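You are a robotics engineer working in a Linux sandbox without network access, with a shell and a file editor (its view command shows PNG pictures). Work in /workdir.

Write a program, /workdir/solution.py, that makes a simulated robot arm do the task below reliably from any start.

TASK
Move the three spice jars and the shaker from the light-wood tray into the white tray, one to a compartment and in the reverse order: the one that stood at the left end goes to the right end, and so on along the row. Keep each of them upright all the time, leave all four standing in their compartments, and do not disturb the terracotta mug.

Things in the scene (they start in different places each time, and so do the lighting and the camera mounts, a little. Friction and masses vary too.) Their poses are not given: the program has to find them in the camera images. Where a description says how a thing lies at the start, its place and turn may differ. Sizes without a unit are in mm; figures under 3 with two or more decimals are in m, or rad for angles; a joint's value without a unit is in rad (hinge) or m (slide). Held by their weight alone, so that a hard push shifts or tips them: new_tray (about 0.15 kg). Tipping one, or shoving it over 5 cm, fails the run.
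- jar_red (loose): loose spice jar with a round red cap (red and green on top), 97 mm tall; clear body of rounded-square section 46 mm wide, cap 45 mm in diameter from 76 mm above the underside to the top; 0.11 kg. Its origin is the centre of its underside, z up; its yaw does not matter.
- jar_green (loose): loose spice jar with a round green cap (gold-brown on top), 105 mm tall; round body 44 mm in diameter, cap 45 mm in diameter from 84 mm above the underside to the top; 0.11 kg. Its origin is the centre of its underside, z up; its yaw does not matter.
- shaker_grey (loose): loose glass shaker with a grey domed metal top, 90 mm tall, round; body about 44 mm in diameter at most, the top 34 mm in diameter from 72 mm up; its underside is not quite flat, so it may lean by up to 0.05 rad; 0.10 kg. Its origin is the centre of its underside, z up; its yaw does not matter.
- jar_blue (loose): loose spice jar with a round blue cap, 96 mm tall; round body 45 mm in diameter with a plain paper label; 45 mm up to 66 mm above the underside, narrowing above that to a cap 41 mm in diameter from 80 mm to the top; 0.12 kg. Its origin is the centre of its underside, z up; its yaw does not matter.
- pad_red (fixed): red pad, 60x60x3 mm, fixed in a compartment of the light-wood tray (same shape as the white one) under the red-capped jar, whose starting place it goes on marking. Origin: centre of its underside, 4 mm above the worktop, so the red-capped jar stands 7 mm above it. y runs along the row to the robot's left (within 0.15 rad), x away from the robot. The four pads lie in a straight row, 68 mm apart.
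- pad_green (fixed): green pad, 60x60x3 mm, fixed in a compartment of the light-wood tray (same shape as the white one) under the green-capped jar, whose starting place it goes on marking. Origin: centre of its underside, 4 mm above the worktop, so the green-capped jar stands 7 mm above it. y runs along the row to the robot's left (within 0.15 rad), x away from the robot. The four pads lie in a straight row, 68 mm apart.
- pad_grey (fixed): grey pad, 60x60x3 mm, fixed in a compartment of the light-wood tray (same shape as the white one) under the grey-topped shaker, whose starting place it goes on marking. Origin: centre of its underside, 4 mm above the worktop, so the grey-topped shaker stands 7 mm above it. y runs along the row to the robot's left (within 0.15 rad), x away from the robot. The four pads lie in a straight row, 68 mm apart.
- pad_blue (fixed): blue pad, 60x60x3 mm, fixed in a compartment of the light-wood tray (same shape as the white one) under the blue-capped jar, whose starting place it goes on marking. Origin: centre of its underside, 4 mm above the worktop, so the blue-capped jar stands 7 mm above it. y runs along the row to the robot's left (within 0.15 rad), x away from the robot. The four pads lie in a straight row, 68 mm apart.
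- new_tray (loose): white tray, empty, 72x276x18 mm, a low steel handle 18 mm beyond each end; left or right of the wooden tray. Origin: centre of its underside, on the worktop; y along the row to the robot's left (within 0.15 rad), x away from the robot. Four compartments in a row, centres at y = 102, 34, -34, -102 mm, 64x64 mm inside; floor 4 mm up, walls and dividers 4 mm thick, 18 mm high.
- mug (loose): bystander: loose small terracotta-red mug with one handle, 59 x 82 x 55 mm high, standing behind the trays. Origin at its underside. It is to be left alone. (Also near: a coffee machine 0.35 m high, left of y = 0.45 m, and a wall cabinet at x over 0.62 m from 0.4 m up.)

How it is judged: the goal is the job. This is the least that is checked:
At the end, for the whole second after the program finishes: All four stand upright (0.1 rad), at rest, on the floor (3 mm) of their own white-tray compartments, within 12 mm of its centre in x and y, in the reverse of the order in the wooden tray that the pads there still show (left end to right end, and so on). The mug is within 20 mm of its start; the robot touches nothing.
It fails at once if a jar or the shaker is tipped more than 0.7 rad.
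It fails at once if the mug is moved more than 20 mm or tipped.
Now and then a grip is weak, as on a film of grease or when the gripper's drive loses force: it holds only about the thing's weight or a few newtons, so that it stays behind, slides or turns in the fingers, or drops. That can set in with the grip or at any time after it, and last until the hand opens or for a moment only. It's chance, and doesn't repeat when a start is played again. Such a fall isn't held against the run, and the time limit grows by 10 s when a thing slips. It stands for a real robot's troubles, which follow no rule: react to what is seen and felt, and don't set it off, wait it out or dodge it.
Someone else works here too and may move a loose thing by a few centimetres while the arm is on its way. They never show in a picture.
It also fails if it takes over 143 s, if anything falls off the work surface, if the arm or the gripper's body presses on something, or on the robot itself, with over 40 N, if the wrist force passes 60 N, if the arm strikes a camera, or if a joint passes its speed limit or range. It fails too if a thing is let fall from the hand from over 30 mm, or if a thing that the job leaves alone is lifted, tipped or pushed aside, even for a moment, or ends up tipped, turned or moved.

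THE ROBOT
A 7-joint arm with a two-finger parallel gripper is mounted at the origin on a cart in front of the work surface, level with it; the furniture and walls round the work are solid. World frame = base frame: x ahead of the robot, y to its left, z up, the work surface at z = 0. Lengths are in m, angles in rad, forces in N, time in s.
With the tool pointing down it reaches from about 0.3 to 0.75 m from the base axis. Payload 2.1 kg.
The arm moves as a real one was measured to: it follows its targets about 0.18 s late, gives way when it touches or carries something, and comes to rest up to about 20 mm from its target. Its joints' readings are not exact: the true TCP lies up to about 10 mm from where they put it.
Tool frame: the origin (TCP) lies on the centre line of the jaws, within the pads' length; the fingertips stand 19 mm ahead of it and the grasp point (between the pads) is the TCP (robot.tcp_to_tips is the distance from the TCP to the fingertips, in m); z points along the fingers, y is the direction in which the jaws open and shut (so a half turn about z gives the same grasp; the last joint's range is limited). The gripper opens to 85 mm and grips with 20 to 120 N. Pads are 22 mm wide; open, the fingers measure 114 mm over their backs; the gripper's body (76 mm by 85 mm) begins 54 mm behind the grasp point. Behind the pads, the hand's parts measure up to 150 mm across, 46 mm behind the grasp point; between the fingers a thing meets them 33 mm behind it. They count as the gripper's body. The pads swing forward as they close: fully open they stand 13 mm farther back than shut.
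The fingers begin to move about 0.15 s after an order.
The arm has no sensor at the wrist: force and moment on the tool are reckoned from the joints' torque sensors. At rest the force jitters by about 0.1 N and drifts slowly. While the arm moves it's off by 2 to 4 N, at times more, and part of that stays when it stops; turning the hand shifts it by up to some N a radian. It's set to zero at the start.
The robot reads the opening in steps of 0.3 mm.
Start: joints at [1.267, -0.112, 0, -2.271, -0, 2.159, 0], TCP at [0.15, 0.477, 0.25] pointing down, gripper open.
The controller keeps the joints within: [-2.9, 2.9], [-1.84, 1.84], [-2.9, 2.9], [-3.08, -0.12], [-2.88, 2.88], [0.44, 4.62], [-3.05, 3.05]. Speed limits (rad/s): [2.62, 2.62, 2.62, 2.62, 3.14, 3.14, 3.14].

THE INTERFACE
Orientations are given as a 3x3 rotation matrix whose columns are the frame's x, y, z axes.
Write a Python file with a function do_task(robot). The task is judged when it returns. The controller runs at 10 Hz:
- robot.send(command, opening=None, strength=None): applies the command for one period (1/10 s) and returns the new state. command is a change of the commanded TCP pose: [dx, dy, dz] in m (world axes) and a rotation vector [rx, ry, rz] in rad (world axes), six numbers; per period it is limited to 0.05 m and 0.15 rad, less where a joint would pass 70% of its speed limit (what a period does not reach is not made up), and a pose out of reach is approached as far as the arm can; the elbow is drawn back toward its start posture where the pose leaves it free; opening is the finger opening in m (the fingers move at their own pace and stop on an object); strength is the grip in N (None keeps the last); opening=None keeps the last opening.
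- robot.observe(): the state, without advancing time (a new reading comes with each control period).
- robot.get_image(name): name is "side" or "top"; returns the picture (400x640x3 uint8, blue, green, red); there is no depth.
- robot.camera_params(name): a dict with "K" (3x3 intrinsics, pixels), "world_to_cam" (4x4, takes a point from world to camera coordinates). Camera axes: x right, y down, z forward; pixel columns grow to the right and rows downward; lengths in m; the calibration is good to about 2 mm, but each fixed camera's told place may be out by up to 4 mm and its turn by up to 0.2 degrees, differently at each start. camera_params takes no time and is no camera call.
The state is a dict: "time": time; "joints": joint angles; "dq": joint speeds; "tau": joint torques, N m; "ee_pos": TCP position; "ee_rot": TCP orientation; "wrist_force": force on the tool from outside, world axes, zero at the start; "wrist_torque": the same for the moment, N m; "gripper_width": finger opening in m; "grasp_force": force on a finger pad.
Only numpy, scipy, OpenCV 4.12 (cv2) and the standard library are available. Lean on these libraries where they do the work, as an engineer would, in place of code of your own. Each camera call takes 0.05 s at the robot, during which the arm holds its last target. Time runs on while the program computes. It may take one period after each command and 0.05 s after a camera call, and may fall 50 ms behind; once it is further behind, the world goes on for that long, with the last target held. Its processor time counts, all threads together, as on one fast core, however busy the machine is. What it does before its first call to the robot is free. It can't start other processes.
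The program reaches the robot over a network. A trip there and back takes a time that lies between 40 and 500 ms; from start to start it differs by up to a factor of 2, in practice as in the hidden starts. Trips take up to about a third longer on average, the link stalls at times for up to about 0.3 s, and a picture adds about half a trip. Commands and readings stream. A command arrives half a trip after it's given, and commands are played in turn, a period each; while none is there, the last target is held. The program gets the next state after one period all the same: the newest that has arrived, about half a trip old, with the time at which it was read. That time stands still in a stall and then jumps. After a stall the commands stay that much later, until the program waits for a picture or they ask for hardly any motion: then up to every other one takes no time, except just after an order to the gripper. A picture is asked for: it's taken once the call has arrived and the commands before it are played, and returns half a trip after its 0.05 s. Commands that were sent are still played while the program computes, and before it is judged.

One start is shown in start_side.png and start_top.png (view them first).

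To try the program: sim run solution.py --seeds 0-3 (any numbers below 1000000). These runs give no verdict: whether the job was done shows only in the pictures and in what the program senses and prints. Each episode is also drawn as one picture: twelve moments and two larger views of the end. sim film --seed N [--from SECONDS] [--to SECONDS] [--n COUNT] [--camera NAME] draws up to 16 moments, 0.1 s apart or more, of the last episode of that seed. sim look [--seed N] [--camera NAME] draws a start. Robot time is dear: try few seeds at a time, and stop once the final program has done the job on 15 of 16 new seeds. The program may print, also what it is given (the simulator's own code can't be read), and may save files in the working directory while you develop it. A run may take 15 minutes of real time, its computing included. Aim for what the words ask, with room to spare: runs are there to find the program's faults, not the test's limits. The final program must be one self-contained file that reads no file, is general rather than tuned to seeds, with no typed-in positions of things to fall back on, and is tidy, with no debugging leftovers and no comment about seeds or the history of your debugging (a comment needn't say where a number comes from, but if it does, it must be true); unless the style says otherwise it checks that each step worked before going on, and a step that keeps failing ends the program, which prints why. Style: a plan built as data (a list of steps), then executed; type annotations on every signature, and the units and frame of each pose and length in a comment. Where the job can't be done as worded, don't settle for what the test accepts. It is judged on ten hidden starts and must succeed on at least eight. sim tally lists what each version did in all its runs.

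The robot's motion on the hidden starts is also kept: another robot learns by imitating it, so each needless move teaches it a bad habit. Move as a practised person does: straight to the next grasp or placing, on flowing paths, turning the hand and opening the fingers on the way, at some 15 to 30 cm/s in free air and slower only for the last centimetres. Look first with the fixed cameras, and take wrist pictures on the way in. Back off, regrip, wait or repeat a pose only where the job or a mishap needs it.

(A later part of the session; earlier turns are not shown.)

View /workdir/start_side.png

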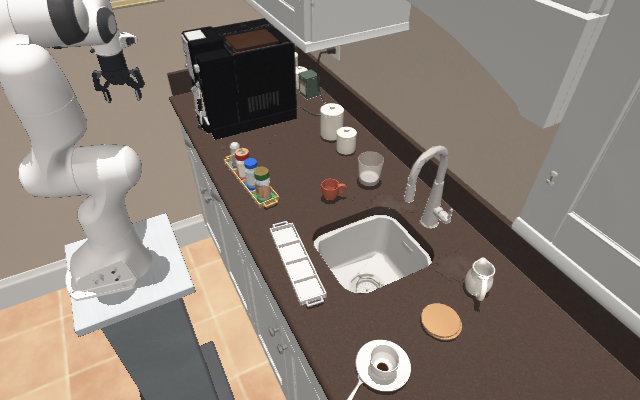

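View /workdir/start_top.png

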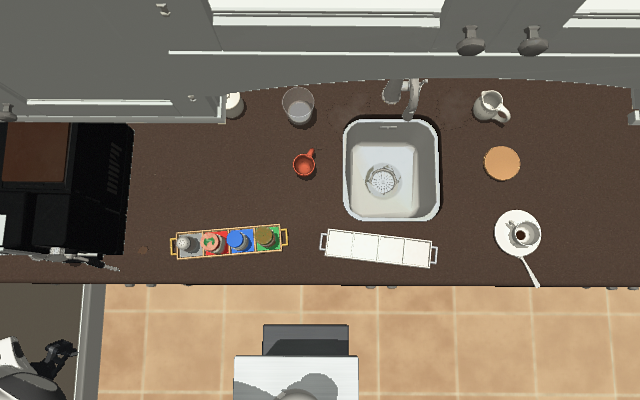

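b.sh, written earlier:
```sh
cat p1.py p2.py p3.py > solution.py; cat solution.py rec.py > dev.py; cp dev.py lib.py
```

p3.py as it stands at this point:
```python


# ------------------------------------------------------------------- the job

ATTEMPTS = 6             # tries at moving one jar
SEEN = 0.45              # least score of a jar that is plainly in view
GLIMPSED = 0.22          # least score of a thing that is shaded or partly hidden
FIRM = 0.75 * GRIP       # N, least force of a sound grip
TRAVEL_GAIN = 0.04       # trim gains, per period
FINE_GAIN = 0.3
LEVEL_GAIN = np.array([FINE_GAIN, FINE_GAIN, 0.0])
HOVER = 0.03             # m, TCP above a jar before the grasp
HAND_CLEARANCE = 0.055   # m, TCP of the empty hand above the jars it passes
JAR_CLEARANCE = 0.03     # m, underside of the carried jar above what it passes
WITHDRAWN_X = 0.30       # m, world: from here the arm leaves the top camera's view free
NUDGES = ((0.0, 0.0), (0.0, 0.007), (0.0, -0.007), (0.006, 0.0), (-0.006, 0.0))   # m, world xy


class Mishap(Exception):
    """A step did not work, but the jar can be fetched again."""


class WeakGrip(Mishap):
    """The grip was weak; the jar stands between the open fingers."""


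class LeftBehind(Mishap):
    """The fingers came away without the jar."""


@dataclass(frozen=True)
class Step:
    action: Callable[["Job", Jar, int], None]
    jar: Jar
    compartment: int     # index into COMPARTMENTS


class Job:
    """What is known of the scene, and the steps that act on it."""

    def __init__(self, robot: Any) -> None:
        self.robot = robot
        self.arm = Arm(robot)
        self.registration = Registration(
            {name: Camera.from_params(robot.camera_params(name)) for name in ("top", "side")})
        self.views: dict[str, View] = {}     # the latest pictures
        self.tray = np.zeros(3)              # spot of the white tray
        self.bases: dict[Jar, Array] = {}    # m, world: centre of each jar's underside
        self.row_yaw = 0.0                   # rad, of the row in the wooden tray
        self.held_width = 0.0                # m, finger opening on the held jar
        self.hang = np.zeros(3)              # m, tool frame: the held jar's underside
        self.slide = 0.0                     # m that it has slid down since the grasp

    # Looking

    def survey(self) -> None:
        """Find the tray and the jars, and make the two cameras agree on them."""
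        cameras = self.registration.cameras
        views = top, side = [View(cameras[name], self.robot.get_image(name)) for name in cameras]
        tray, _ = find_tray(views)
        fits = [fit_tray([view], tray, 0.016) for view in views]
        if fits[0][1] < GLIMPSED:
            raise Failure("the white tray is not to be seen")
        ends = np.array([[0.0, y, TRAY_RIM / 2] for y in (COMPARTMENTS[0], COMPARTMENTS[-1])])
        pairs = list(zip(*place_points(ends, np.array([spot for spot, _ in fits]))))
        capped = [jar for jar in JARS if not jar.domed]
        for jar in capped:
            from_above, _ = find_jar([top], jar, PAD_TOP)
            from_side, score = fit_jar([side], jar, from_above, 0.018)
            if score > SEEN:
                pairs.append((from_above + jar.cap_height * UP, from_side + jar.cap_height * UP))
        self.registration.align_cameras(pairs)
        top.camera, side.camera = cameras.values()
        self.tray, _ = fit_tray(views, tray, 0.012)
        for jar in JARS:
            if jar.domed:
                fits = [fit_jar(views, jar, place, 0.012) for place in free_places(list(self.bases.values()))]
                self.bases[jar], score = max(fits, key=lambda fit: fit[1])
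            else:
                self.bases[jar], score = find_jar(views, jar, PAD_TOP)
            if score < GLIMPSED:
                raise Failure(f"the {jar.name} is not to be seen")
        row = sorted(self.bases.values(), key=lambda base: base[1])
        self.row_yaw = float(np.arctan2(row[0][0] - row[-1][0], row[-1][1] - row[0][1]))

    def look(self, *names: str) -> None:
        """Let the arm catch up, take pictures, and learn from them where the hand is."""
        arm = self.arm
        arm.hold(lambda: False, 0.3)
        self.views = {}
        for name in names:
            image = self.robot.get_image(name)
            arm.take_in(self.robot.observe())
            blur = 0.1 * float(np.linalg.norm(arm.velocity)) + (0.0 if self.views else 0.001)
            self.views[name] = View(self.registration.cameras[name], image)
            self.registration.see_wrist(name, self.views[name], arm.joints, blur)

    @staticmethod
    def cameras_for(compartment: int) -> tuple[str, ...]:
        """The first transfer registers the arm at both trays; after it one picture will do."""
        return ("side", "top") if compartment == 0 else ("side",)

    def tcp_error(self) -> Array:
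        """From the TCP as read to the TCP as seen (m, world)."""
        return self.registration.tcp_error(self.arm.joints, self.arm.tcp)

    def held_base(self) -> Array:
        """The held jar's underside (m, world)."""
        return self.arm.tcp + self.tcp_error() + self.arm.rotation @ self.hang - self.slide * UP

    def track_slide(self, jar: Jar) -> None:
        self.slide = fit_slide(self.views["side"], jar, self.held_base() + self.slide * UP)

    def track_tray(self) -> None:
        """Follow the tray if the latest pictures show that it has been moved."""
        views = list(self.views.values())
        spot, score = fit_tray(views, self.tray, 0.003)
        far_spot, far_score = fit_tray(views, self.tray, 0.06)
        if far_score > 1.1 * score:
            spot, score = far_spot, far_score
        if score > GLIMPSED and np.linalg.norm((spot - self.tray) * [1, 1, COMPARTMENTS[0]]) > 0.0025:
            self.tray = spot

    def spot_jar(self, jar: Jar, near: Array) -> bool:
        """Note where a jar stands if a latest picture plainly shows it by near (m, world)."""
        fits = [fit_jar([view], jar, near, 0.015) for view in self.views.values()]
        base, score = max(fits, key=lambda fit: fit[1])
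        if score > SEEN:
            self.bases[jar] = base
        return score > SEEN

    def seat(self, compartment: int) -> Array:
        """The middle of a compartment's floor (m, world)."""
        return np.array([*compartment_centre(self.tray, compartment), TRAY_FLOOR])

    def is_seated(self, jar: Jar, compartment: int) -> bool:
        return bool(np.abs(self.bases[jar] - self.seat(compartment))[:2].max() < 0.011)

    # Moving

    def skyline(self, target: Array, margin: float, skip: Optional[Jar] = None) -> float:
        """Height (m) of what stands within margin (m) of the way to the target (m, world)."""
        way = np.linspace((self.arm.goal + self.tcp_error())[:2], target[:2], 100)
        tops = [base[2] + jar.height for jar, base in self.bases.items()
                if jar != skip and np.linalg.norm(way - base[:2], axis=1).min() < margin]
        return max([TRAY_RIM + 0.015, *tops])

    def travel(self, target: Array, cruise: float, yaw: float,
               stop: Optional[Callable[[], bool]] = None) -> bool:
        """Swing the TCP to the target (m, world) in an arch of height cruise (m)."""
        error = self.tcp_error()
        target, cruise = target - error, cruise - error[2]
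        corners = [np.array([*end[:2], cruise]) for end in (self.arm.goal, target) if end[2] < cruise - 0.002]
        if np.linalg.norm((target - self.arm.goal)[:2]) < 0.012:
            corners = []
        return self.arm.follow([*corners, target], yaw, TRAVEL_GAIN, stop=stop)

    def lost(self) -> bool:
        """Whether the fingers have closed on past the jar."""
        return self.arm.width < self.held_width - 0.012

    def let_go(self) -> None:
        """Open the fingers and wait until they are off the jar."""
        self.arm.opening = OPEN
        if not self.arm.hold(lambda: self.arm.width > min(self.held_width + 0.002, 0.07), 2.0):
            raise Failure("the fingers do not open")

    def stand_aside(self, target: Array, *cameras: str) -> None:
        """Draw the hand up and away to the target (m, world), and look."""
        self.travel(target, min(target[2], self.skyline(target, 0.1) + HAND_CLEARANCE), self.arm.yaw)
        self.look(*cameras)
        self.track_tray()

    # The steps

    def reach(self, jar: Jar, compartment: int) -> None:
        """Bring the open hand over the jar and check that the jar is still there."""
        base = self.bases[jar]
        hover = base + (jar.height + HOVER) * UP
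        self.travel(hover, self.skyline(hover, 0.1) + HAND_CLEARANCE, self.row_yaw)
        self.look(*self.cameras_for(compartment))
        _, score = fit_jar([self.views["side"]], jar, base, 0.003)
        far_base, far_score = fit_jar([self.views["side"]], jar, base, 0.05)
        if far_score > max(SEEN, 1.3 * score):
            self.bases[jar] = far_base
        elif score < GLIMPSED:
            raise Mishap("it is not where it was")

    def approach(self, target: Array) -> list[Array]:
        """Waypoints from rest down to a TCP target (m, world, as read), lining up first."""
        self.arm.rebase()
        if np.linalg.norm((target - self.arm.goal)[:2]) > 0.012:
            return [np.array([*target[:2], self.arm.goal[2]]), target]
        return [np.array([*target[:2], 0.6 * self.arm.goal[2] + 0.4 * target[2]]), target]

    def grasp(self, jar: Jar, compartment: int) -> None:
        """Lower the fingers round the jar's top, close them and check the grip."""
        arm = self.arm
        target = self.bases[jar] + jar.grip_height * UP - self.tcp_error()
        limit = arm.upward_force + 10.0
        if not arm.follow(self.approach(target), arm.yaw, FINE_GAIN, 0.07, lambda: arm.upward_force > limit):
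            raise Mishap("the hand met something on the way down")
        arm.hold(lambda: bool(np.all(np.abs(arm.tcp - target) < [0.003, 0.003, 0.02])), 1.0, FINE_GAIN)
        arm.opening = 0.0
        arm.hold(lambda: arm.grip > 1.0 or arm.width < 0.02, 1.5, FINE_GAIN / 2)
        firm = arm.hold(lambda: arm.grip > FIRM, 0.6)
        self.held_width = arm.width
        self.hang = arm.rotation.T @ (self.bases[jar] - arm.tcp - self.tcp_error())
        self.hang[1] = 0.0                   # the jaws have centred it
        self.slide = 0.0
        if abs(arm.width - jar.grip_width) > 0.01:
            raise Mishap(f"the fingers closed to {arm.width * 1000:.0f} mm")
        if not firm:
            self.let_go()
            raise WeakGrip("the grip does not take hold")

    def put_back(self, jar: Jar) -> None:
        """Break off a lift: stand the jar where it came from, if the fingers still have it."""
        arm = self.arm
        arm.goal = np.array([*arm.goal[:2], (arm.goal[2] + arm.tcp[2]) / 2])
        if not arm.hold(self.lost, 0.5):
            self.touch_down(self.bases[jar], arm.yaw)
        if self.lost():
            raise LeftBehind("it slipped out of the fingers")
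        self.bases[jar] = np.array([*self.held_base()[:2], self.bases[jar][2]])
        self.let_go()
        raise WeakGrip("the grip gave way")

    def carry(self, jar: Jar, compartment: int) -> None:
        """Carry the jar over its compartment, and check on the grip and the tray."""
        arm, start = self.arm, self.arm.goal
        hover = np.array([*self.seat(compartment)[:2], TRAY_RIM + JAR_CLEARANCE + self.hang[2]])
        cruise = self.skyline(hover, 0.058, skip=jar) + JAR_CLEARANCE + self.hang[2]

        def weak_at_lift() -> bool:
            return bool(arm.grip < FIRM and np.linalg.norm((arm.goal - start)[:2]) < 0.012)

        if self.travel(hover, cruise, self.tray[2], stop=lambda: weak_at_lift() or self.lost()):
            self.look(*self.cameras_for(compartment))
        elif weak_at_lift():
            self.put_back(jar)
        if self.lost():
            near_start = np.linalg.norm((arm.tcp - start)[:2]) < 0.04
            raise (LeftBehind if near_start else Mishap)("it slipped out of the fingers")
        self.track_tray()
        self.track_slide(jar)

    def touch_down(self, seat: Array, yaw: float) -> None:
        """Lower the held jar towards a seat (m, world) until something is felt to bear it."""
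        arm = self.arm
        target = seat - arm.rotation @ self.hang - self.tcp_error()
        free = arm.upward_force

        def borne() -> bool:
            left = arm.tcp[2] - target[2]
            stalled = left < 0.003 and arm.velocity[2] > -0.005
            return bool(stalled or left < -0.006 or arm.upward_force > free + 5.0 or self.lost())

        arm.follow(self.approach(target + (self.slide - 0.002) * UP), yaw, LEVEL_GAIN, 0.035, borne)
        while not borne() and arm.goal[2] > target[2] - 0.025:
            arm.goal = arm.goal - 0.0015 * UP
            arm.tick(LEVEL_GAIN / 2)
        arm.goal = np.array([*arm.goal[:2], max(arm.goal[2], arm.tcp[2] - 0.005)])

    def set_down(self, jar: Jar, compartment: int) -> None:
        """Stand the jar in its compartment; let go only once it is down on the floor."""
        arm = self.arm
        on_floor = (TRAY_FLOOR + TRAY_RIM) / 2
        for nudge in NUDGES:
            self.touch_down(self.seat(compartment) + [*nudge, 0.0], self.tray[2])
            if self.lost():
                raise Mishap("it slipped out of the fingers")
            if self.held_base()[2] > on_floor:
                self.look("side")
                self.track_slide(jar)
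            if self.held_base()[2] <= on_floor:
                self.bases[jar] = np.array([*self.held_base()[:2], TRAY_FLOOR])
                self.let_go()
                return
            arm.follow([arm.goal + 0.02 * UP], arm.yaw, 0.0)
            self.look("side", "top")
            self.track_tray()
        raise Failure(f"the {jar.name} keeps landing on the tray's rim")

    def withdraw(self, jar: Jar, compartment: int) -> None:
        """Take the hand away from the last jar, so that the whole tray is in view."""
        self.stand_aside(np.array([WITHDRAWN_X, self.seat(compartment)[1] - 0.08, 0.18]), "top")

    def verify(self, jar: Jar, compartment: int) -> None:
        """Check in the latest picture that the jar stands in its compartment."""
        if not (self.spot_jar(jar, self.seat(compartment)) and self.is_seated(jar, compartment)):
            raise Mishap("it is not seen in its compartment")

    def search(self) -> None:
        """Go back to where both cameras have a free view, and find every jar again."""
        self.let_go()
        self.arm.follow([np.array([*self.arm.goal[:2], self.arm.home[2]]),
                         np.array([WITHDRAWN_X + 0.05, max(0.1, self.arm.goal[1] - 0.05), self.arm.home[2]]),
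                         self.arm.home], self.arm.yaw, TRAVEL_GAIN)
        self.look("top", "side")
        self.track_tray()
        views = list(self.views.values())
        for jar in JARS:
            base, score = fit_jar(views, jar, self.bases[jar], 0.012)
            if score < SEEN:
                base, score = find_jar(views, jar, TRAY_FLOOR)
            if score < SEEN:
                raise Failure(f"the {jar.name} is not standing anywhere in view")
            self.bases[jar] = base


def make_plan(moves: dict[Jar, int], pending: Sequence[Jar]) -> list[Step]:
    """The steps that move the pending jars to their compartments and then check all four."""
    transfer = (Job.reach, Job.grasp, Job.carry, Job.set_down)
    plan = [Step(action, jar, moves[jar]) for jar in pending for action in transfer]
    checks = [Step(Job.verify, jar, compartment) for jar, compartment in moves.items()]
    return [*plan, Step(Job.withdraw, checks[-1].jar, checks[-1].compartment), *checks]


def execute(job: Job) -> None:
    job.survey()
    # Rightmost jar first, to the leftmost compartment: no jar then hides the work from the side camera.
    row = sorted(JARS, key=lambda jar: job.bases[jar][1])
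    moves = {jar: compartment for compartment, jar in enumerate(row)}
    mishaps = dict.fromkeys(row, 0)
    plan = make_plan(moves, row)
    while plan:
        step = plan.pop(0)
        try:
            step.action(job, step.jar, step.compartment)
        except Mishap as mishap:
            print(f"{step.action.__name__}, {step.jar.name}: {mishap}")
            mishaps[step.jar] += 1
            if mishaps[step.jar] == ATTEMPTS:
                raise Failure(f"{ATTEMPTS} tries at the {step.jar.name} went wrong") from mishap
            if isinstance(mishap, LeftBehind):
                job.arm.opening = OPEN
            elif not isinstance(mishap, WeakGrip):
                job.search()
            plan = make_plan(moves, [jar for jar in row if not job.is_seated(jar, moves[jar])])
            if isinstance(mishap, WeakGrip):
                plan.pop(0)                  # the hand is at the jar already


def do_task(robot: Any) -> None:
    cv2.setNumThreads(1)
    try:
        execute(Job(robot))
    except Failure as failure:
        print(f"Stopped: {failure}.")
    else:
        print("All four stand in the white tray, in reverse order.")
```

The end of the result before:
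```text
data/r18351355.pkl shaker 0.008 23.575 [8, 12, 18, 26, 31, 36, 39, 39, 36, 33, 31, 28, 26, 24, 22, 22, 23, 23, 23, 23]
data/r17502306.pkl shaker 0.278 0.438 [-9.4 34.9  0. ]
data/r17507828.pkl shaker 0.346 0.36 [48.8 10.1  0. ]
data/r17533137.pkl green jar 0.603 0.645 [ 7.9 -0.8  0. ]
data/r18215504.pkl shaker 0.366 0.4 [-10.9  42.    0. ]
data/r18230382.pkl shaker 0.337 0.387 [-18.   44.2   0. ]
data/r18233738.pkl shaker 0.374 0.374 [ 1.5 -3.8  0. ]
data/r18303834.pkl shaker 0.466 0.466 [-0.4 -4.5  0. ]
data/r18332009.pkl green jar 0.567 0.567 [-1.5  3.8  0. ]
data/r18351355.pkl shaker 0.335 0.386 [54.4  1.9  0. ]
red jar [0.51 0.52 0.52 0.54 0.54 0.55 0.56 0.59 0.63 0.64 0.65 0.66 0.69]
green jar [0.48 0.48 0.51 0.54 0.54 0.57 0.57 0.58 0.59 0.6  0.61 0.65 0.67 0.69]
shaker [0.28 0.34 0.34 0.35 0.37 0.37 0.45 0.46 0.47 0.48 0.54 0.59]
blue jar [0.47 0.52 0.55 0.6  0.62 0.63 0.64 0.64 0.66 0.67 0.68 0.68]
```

```bash
cd /workdir; cat > ed.py <<'E'
def rep(s,a,b):
    assert s.count(a)==1,(a,s.count(a));return s.replace(a,b)
def cut(s,a,b,new):
    i=s.index(a);j=s.index(b,i);return s[:i]+new+s[j:]
E
python3 - <<'E'
from ed import *
s=open('p3.py').read()
s=cut(s,'        _, score = fit_jar([self.views["side"]], jar, base, 0.003)',"    def approach",'''        (_, score), (near, near_score), (far, far_score) = (
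            fit_jar([self.views["side"]], jar, base, reach) for reach in (0.001, 0.01, 0.05))
        if far_score > max(1.2 * SEEN, 1.3 * near_score):
            self.bases[jar] = far
        elif near_score < GLIMPSED and not jar.domed:    # in the hand's shadow glass may not show
            raise Mishap("it is not where it was")
        elif near_score > max(0.9 * SEEN, (1.2 if jar.domed else 1.05) * score):
            self.bases[jar] = near

''')
s=rep(s,".max() < 0.011)",".max() < (0.014 if jar.domed else 0.011))")
s=rep(s,"compartment: int) -> bool:\n",'compartment: int) -> bool:\n        """Judged by the jar\'s top, which on the shaker may lean a few mm."""\n')
open('p3.py','w').write(s)
E
sh b.sh; sim run dev.py --seeds 14-25 > o.txt; grep -v -E "drawn|printed" o.txt | sed 's/peaks (.*limit)://'
```

```text
seed 14: ran (46.63 s, 0.78 s of it while the program computed)
   {'wrist_N': 8.77, 'joint_speed': 0.68}
       7.6 grasp blue jar [ 2.1 -3.7  0.9] 0.042
       13.8 touch_down [ 1.  -1.1 -1.5] 0.043 0.0 0.62
       19.6 grasp green jar [ 4.  -1.7  1.8] 0.044
       24.9 touch_down [ 1.   0.1 -0.8] 0.044 0.0 1.689
       30.1 grasp shaker [ 3.  -1.8  3.6] 0.033
       34.7 touch_down [-1.1  0.1  0.1] 0.033 0.0 -0.868
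       39.2 grasp red jar [ 0.6 -0.9  2.5] 0.046
       42.7 touch_down [-0.4  1.6  0.7] 0.044 0.0 3.259
       45.2 verify blue jar [ 0.4 -3.   0. ] 0.772
       45.2 verify green jar [ 1.5 -1.5  0. ] 0.741
       45.2 verify shaker [-4.1 -2.6  0. ] 0.685
       45.2 verify red jar [1.5 3.  0. ] 0.753
    All four stand in the white tray, in reverse order.
    REC 18701906
seed 15: ran (47.93 s, 0.78 s of it while the program computed)
   {'wrist_N': 11.49, 'joint_speed': 0.23}
       6.0 grasp green jar [2.2 0.4 1.9] 0.044
       10.6 touch_down [ 1.3 -1.   0. ] 0.044 0.0 1.955
       15.6 grasp blue jar [2.6 0.7 2.7] 0.042
       20.7 touch_down [ 1.5 -1.2  0.4] 0.042 0.0 2.522
       26.1 grasp red jar [2.2 1.2 2.9] 0.045
       31.6 touch_down [ 1.3 -0.5 -0.8] 0.045 0.0 4.654
       38.0 grasp shaker [3.  0.4 0.6] 0.034
       44.0 touch_down [ 3.2 -0.4  0.2] 0.034 0.0 4.156
       46.5 verify green jar [3.7 0.8 0. ] 0.692
       46.5 verify blue jar [3.7 1.5 0. ] 0.728
       46.5 verify red jar [4.1 3.  0. ] 0.718
       46.5 verify shaker [5.6 1.9 0. ] 0.67
    All four stand in the white tray, in reverse order.
    REC 18717823
seed 16: ran (50.14 s, 0.74 s of it while the program computed)
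   {'wrist_N': 9.82, 'joint_speed': 0.67}; upsets: ['new_tray was moved 20 mm at 10.4 s']
       7.6 grasp red jar [ 1.2 -2.9  2.6] 0.044
       14.3 touch_down [ 0.3  0.3 -2. ] 0.044 0.0 1.377
       20.4 grasp green jar [ 4.9 -1.7  2.1] 0.044
       25.9 touch_down [ 2.   0.5 -1.6] 0.044 0.0 4.52
       31.3 grasp blue jar [ 2.4 -1.3  0.8] 0.043
       36.1 touch_down [-0.7  0.   0.4] 0.042 0.0 0.221
       41.4 grasp shaker [ 3.  -0.9  3.2] 0.033
       45.7 touch_down [ 1.5  0.7 -0.3] 0.033 0.0 2.111
       48.7 verify red jar [ 1.9 -3.   0. ] 0.764
       48.7 verify green jar [ 2.6 -2.6  0. ] 0.742
       48.7 verify blue jar [ 1.1 -2.3  0. ] 0.785
       48.7 verify shaker [ 0.7 -1.5  0. ] 0.668
    All four stand in the white tray, in reverse order.
    REC 18701425
seed 17: ran (47.5 s, 0.8 s of it while the program computed)
   {'wrist_N': 8.95, 'joint_speed': 0.26}
       6.6 grasp blue jar [2.9 1.  1.7] 0.042
       11.1 touch_down [ 0.8 -2.1 -0.7] 0.042 0.0 3.333
       16.1 grasp shaker [2.1 0.1 2. ] 0.034
       21.1 touch_down [ 1.7 -1.1 -0.4] 0.034 0.0 3.473
       26.5 grasp green jar [2.8 0.3 1.4] 0.044
       32.0 touch_down [ 1.5  0.2 -0.6] 0.044 0.0 1.83
       37.7 grasp red jar [ 0.9 -0.3  0.6] 0.047
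       43.4 touch_down [ 3.5 -0.2  1.9] 0.046 0.0 4.615
       46.0 verify blue jar [ 4.1 -1.5  0. ] 0.751
       46.0 verify shaker [3.4 4.9 0. ] 0.551
       46.0 verify green jar [7.1 3.7 0. ] 0.672
       46.0 verify red jar [6.4 2.3 0. ] 0.757
    All four stand in the white tray, in reverse order.
    REC 18699648
seed 18: ran (49.89 s, 0.77 s of it while the program computed)
   {'wrist_N': 10.33, 'joint_speed': 0.65}; upsets: ['new_tray was moved 35 mm at 11.2 s']
       8.3 grasp shaker [ 5.6 -0.3  1.1] 0.033
       14.5 touch_down [-2.1 -1.2  1. ] 0.033 0.0 0.454
       20.5 grasp blue jar [ 2.6 -0.5  0.7] 0.042
       26.0 touch_down [ 0.5  2.1 -0.3] 0.042 0.0 6.104
       31.6 grasp red jar [ 1.9 -0.6  2.5] 0.044
       36.7 touch_down [ 2.2  3.8 -0.3] 0.044 0.0 2.361
       41.6 grasp green jar [ 1.4 -0.6  1.9] 0.044
       45.6 touch_down [ 0.5  2.6 -0.2] 0.044 0.0 0.119
       48.4 verify shaker [-4.9  1.9  0. ] 0.565
       48.4 verify blue jar [ 0.7 -1.1  0. ] 0.784
       48.4 verify red jar [2.2 1.5 0. ] 0.75
       48.4 verify green jar [1.5 1.9 0. ] 0.69
    All four stand in the white tray, in reverse order.
    REC 18779742
seed 19: ran (52.06 s, 0.81 s of it while the program computed)
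   {'wrist_N': 8.59, 'joint_speed': 0.38}
       7.8 grasp shaker [ 3.9 -1.5  0.6] 0.034
       14.0 touch_down [-0.3 -0.7 -1. ] 0.034 0.0 1.066
       19.9 grasp red jar [ 3.6 -0.9  2.3] 0.045
       25.4 touch_down [ 1.5  1.3 -0.8] 0.045 0.0 0.682
       30.6 grasp green jar [ 3.1 -1.2  2.2] 0.044
       35.5 touch_down [ 1.4  1.3 -0.7] 0.044 0.0 1.553
       40.2 grasp blue jar [ 2.4 -0.4  2.3] 0.042
       42.1 touch_down [2.5 0.3 8.1] 0.04 0.0 3.521
    carry, blue jar: the grip gave way
       44.6 grasp blue jar [ 0.3 -0.1  0.9] 0.042
       48.2 touch_down [1.8 3.  0.1] 0.042 0.0 -1.036
       50.6 verify shaker [-1.1 -7.5  0. ] 0.575
       50.6 verify red jar [ 3.  -2.6  0. ] 0.735
       50.6 verify green jar [ 3.  -1.1  0. ] 0.729
       50.6 verify blue jar [ 4.1 -0.8  0. ] 0.649
    All four stand in the white tray, in reverse order.
    REC 18793153
       WEAK at 40.5, 0.3 after grip, z88 w43.5 f17.5
seed 20: ran (50.74 s, 0.62 s of it while the program computed)
   {'wrist_N': 8.89, 'joint_speed': 0.64}; upsets: ['new_tray was moved 26 mm at 2.7 s']
       7.8 grasp blue jar [ 1.6 -3.8  0.7] 0.042
       14.6 touch_down [ 2.4 -1.  -0.7] 0.042 0.0 2.773
       21.0 grasp green jar [ 3.7 -1.2  0.4] 0.044
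       26.8 touch_down [ 2.   1.7 -0.5] 0.044 0.0 3.403
       32.3 grasp red jar [ 2.9 -1.9  1.3] 0.046
       37.6 touch_down [1.8 1.7 0.1] 0.045 0.0 1.316
       42.6 grasp shaker [ 2.3 -1.3  2. ] 0.033
       46.8 touch_down [ 1.3  1.6 -0. ] 0.033 0.0 2.306
       49.3 verify blue jar [ 1.9 -6.   0. ] 0.742
       49.3 verify green jar [ 0.8 -5.3  0. ] 0.676
       49.3 verify red jar [ 0.7 -2.6  0. ] 0.646
       49.3 verify shaker [-0.4 -0.4  0. ] 0.668
    All four stand in the white tray, in reverse order.
    REC 18770032
seed 21: ran (46.5 s, 0.71 s of it while the program computed)
   {'wrist_N': 8.65, 'joint_speed': 0.23}
       5.4 grasp blue jar [1.8 0.5 1.8] 0.042
       9.1 touch_down [ 1.6 -1.4  0.2] 0.042 0.0 7.188
       13.5 grasp green jar [2.3 1.  1.8] 0.044
       14.3 touch_down [ 0.8 -0.8 -0.1] 0.045 0.0 -0.665
    carry, green jar: the grip gave way
       15.3 grasp green jar [2.1 0.1 1.7] 0.044
       19.9 touch_down [ 1.2 -0.9 -0.1] 0.044 0.0 2.736
       24.7 grasp shaker [2.4 1.  2.1] 0.034
       29.8 touch_down [ 1.4 -0.6 -0.9] 0.034 0.0 6.897
       34.9 grasp red jar [2.6 1.4 1.9] 0.046
       35.7 touch_down [ 2.7 -2.7  0.1] 0.045 0.0 -0.087
    carry, red jar: the grip gave way
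       37.2 grasp red jar [2.1 0.6 2.5] 0.044
       42.8 touch_down [ 2.2 -0.6 -0.8] 0.044 0.0 2.797
       45.1 verify blue jar [1.5 0.  0. ] 0.745
       45.1 verify green jar [0.4 2.6 0. ] 0.679
       45.1 verify shaker [0.4 2.6 0. ] 0.645
       45.1 verify red jar [4.5 4.5 0. ] 0.749
    All four stand in the white tray, in reverse order.
    REC 18789827
       WEAK at 13.7, 0.2 after grip, z98 w44.2 f24.5
       WEAK at 35.1, 0.2 after grip, z94 w44.9 f23.0
seed 22: ran (47.28 s, 0.72 s of it while the program computed)
   {'wrist_N': 9.9, 'joint_speed': 0.44}
       7.2 grasp shaker [ 1.9 -1.5 -0.9] 0.034
       13.1 touch_down [ 1.8  0.6 -1.9] 0.034 0.0 6.87
       18.3 grasp red jar [ 2.3 -1.3  2. ] 0.044
       23.2 touch_down [0.5 0.9 1.7] 0.044 0.0 -0.679
       28.0 grasp green jar [ 1.9 -1.3  2.2] 0.044
       29.9 touch_down [-3.   1.2 -1. ] 0.045 0.0 1.823
    carry, green jar: the grip gave way
       31.2 grasp green jar [ 1.2  0.  -0.8] 0.044
       35.7 touch_down [ 1.7  0.5 -0.9] 0.044 0.0 1.592
       39.8 grasp blue jar [ 1.2 -1.2  1.6] 0.042
       43.2 touch_down [ 1.5  2.  -0.3] 0.042 0.0 0.726
       45.9 verify shaker [-0.4 -3.4  0. ] 0.644
       45.9 verify red jar [ 1.1 -1.5  0. ] 0.708
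       45.9 verify green jar [2.6 1.1 0. ] 0.676
       45.9 verify blue jar [2.3 1.9 0. ] 0.752
    All four stand in the white tray, in reverse order.
    REC 18849756
       WEAK at 28.3, 0.3 after grip, z99 w44.2 f28.9
seed 23: ran (44.94 s, 0.7 s of it while the program computed)
   {'wrist_N': 9.07, 'joint_speed': 0.23}; upsets: ['new_tray was moved 27 mm at 6.8 s']
       5.7 grasp green jar [ 1.4 -0.2  1.3] 0.044
       9.8 touch_down [ 0.1 -3.2  1. ] 0.044 0.0 0.458
       14.5 grasp red jar [3.1 0.5 0.4] 0.046
       19.3 touch_down [ 1.6 -0.9  0.8] 0.045 0.0 1.926
       24.3 grasp shaker [1.4 0.5 1.5] 0.034
       29.4 touch_down [ 2.5 -1.2  0.6] 0.034 0.0 4.301
       34.7 grasp blue jar [2.  1.  0.3] 0.043
       40.6 touch_down [ 3.  -0.6  0.7] 0.042 0.0 3.676
       43.5 verify green jar [ 2.6 -0.4  0. ] 0.567
       43.5 verify red jar [3.  1.5 0. ] 0.648
       43.5 verify shaker [2.6 2.6 0. ] 0.609
       43.5 verify blue jar [5.6 4.9 0. ] 0.726
    All four stand in the white tray, in reverse order.
    REC 18847188
seed 24: ran (48.56 s, 0.72 s of it while the program computed)
   {'wrist_N': 9.33, 'joint_speed': 0.53}; upsets: ['new_tray was moved 35 mm at 2.9 s']
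       7.5 grasp red jar [ 0.6 -1.2  0.5] 0.044
       14.2 touch_down [-0.  -1.4 -1.4] 0.044 0.0 0.372
       20.1 grasp green jar [ 3.4 -1.4  1.4] 0.044
       25.6 touch_down [ 1.8  0.9 -1.1] 0.044 0.0 1.776
       31.0 grasp blue jar [ 2.9 -1.2  2. ] 0.042
       35.9 touch_down [ 1.4  0.6 -1.3] 0.042 0.0 2.608
       40.8 grasp shaker [ 2.6 -0.8  1.9] 0.033
       44.7 touch_down [ 0.5  2.5 -0.8] 0.033 0.0 2.487
       47.0 verify red jar [ 0.7 -3.   0. ] 0.742
       47.0 verify green jar [ 1.9 -3.4  0. ] 0.741
       47.0 verify blue jar [ 1.9 -3.   0. ] 0.767
       47.0 verify shaker [-0.4 -2.3  0. ] 0.723
    All four stand in the white tray, in reverse order.
    REC 18860839
seed 25: ran (52.73 s, 0.79 s of it while the program computed)
   {'wrist_N': 10.12, 'joint_speed': 0.25}
       6.2 grasp blue jar [ 2.8 -1.2  2.2] 0.042
       10.6 touch_down [ 1.6 -1.1 -0.5] 0.042 0.0 2.226
       15.0 grasp red jar [2.1 0.5 1.2] 0.044
       16.8 touch_down [-4.5 -0.6  1.3] 0.045 0.0 4.882
    carry, red jar: the grip gave way
       18.1 grasp red jar [ 0.7 -0.2  0.1] 0.044
       18.9 touch_down [-1.9  0.5 -0.1] 0.045 0.0 -0.167
    carry, red jar: the grip gave way
       20.2 grasp red jar [1.7 0.4 0.9] 0.044
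       21.0 touch_down [-0.6  0.2 -0. ] 0.045 0.0 0.51
    carry, red jar: the grip gave way
       22.3 grasp red jar [0.8 0.  1.3] 0.044
       26.9 touch_down [ 2.  -1.8  0.1] 0.044 0.0 3.122
       32.0 grasp green jar [0.7 0.8 1.1] 0.044
       37.3 touch_down [ 3.1 -2.5  1.5] 0.044 0.0 4.057
       43.4 grasp shaker [1.1 0.6 2.2] 0.033
       48.9 touch_down [ 3.1 -0.6  1.2] 0.033 0.0 5.645
       51.3 verify blue jar [3.4 1.9 0. ] 0.734
       51.3 verify red jar [4.9 0.  0. ] 0.71
       51.3 verify green jar [9.  1.5 0. ] 0.606
       51.3 verify shaker [9.4 0.4 0. ] 0.636
    All four stand in the white tray, in reverse order.
    REC 18875172
       WEAK at 15.3, 0.3 after grip, z95 w44.5 f27.4
       WEAK at 18.3, 0.2 after grip, z92 w44.9 f16.3
       WEAK at 20.4, 0.2 after grip, z93 w44.9 f17.0
12 run
```

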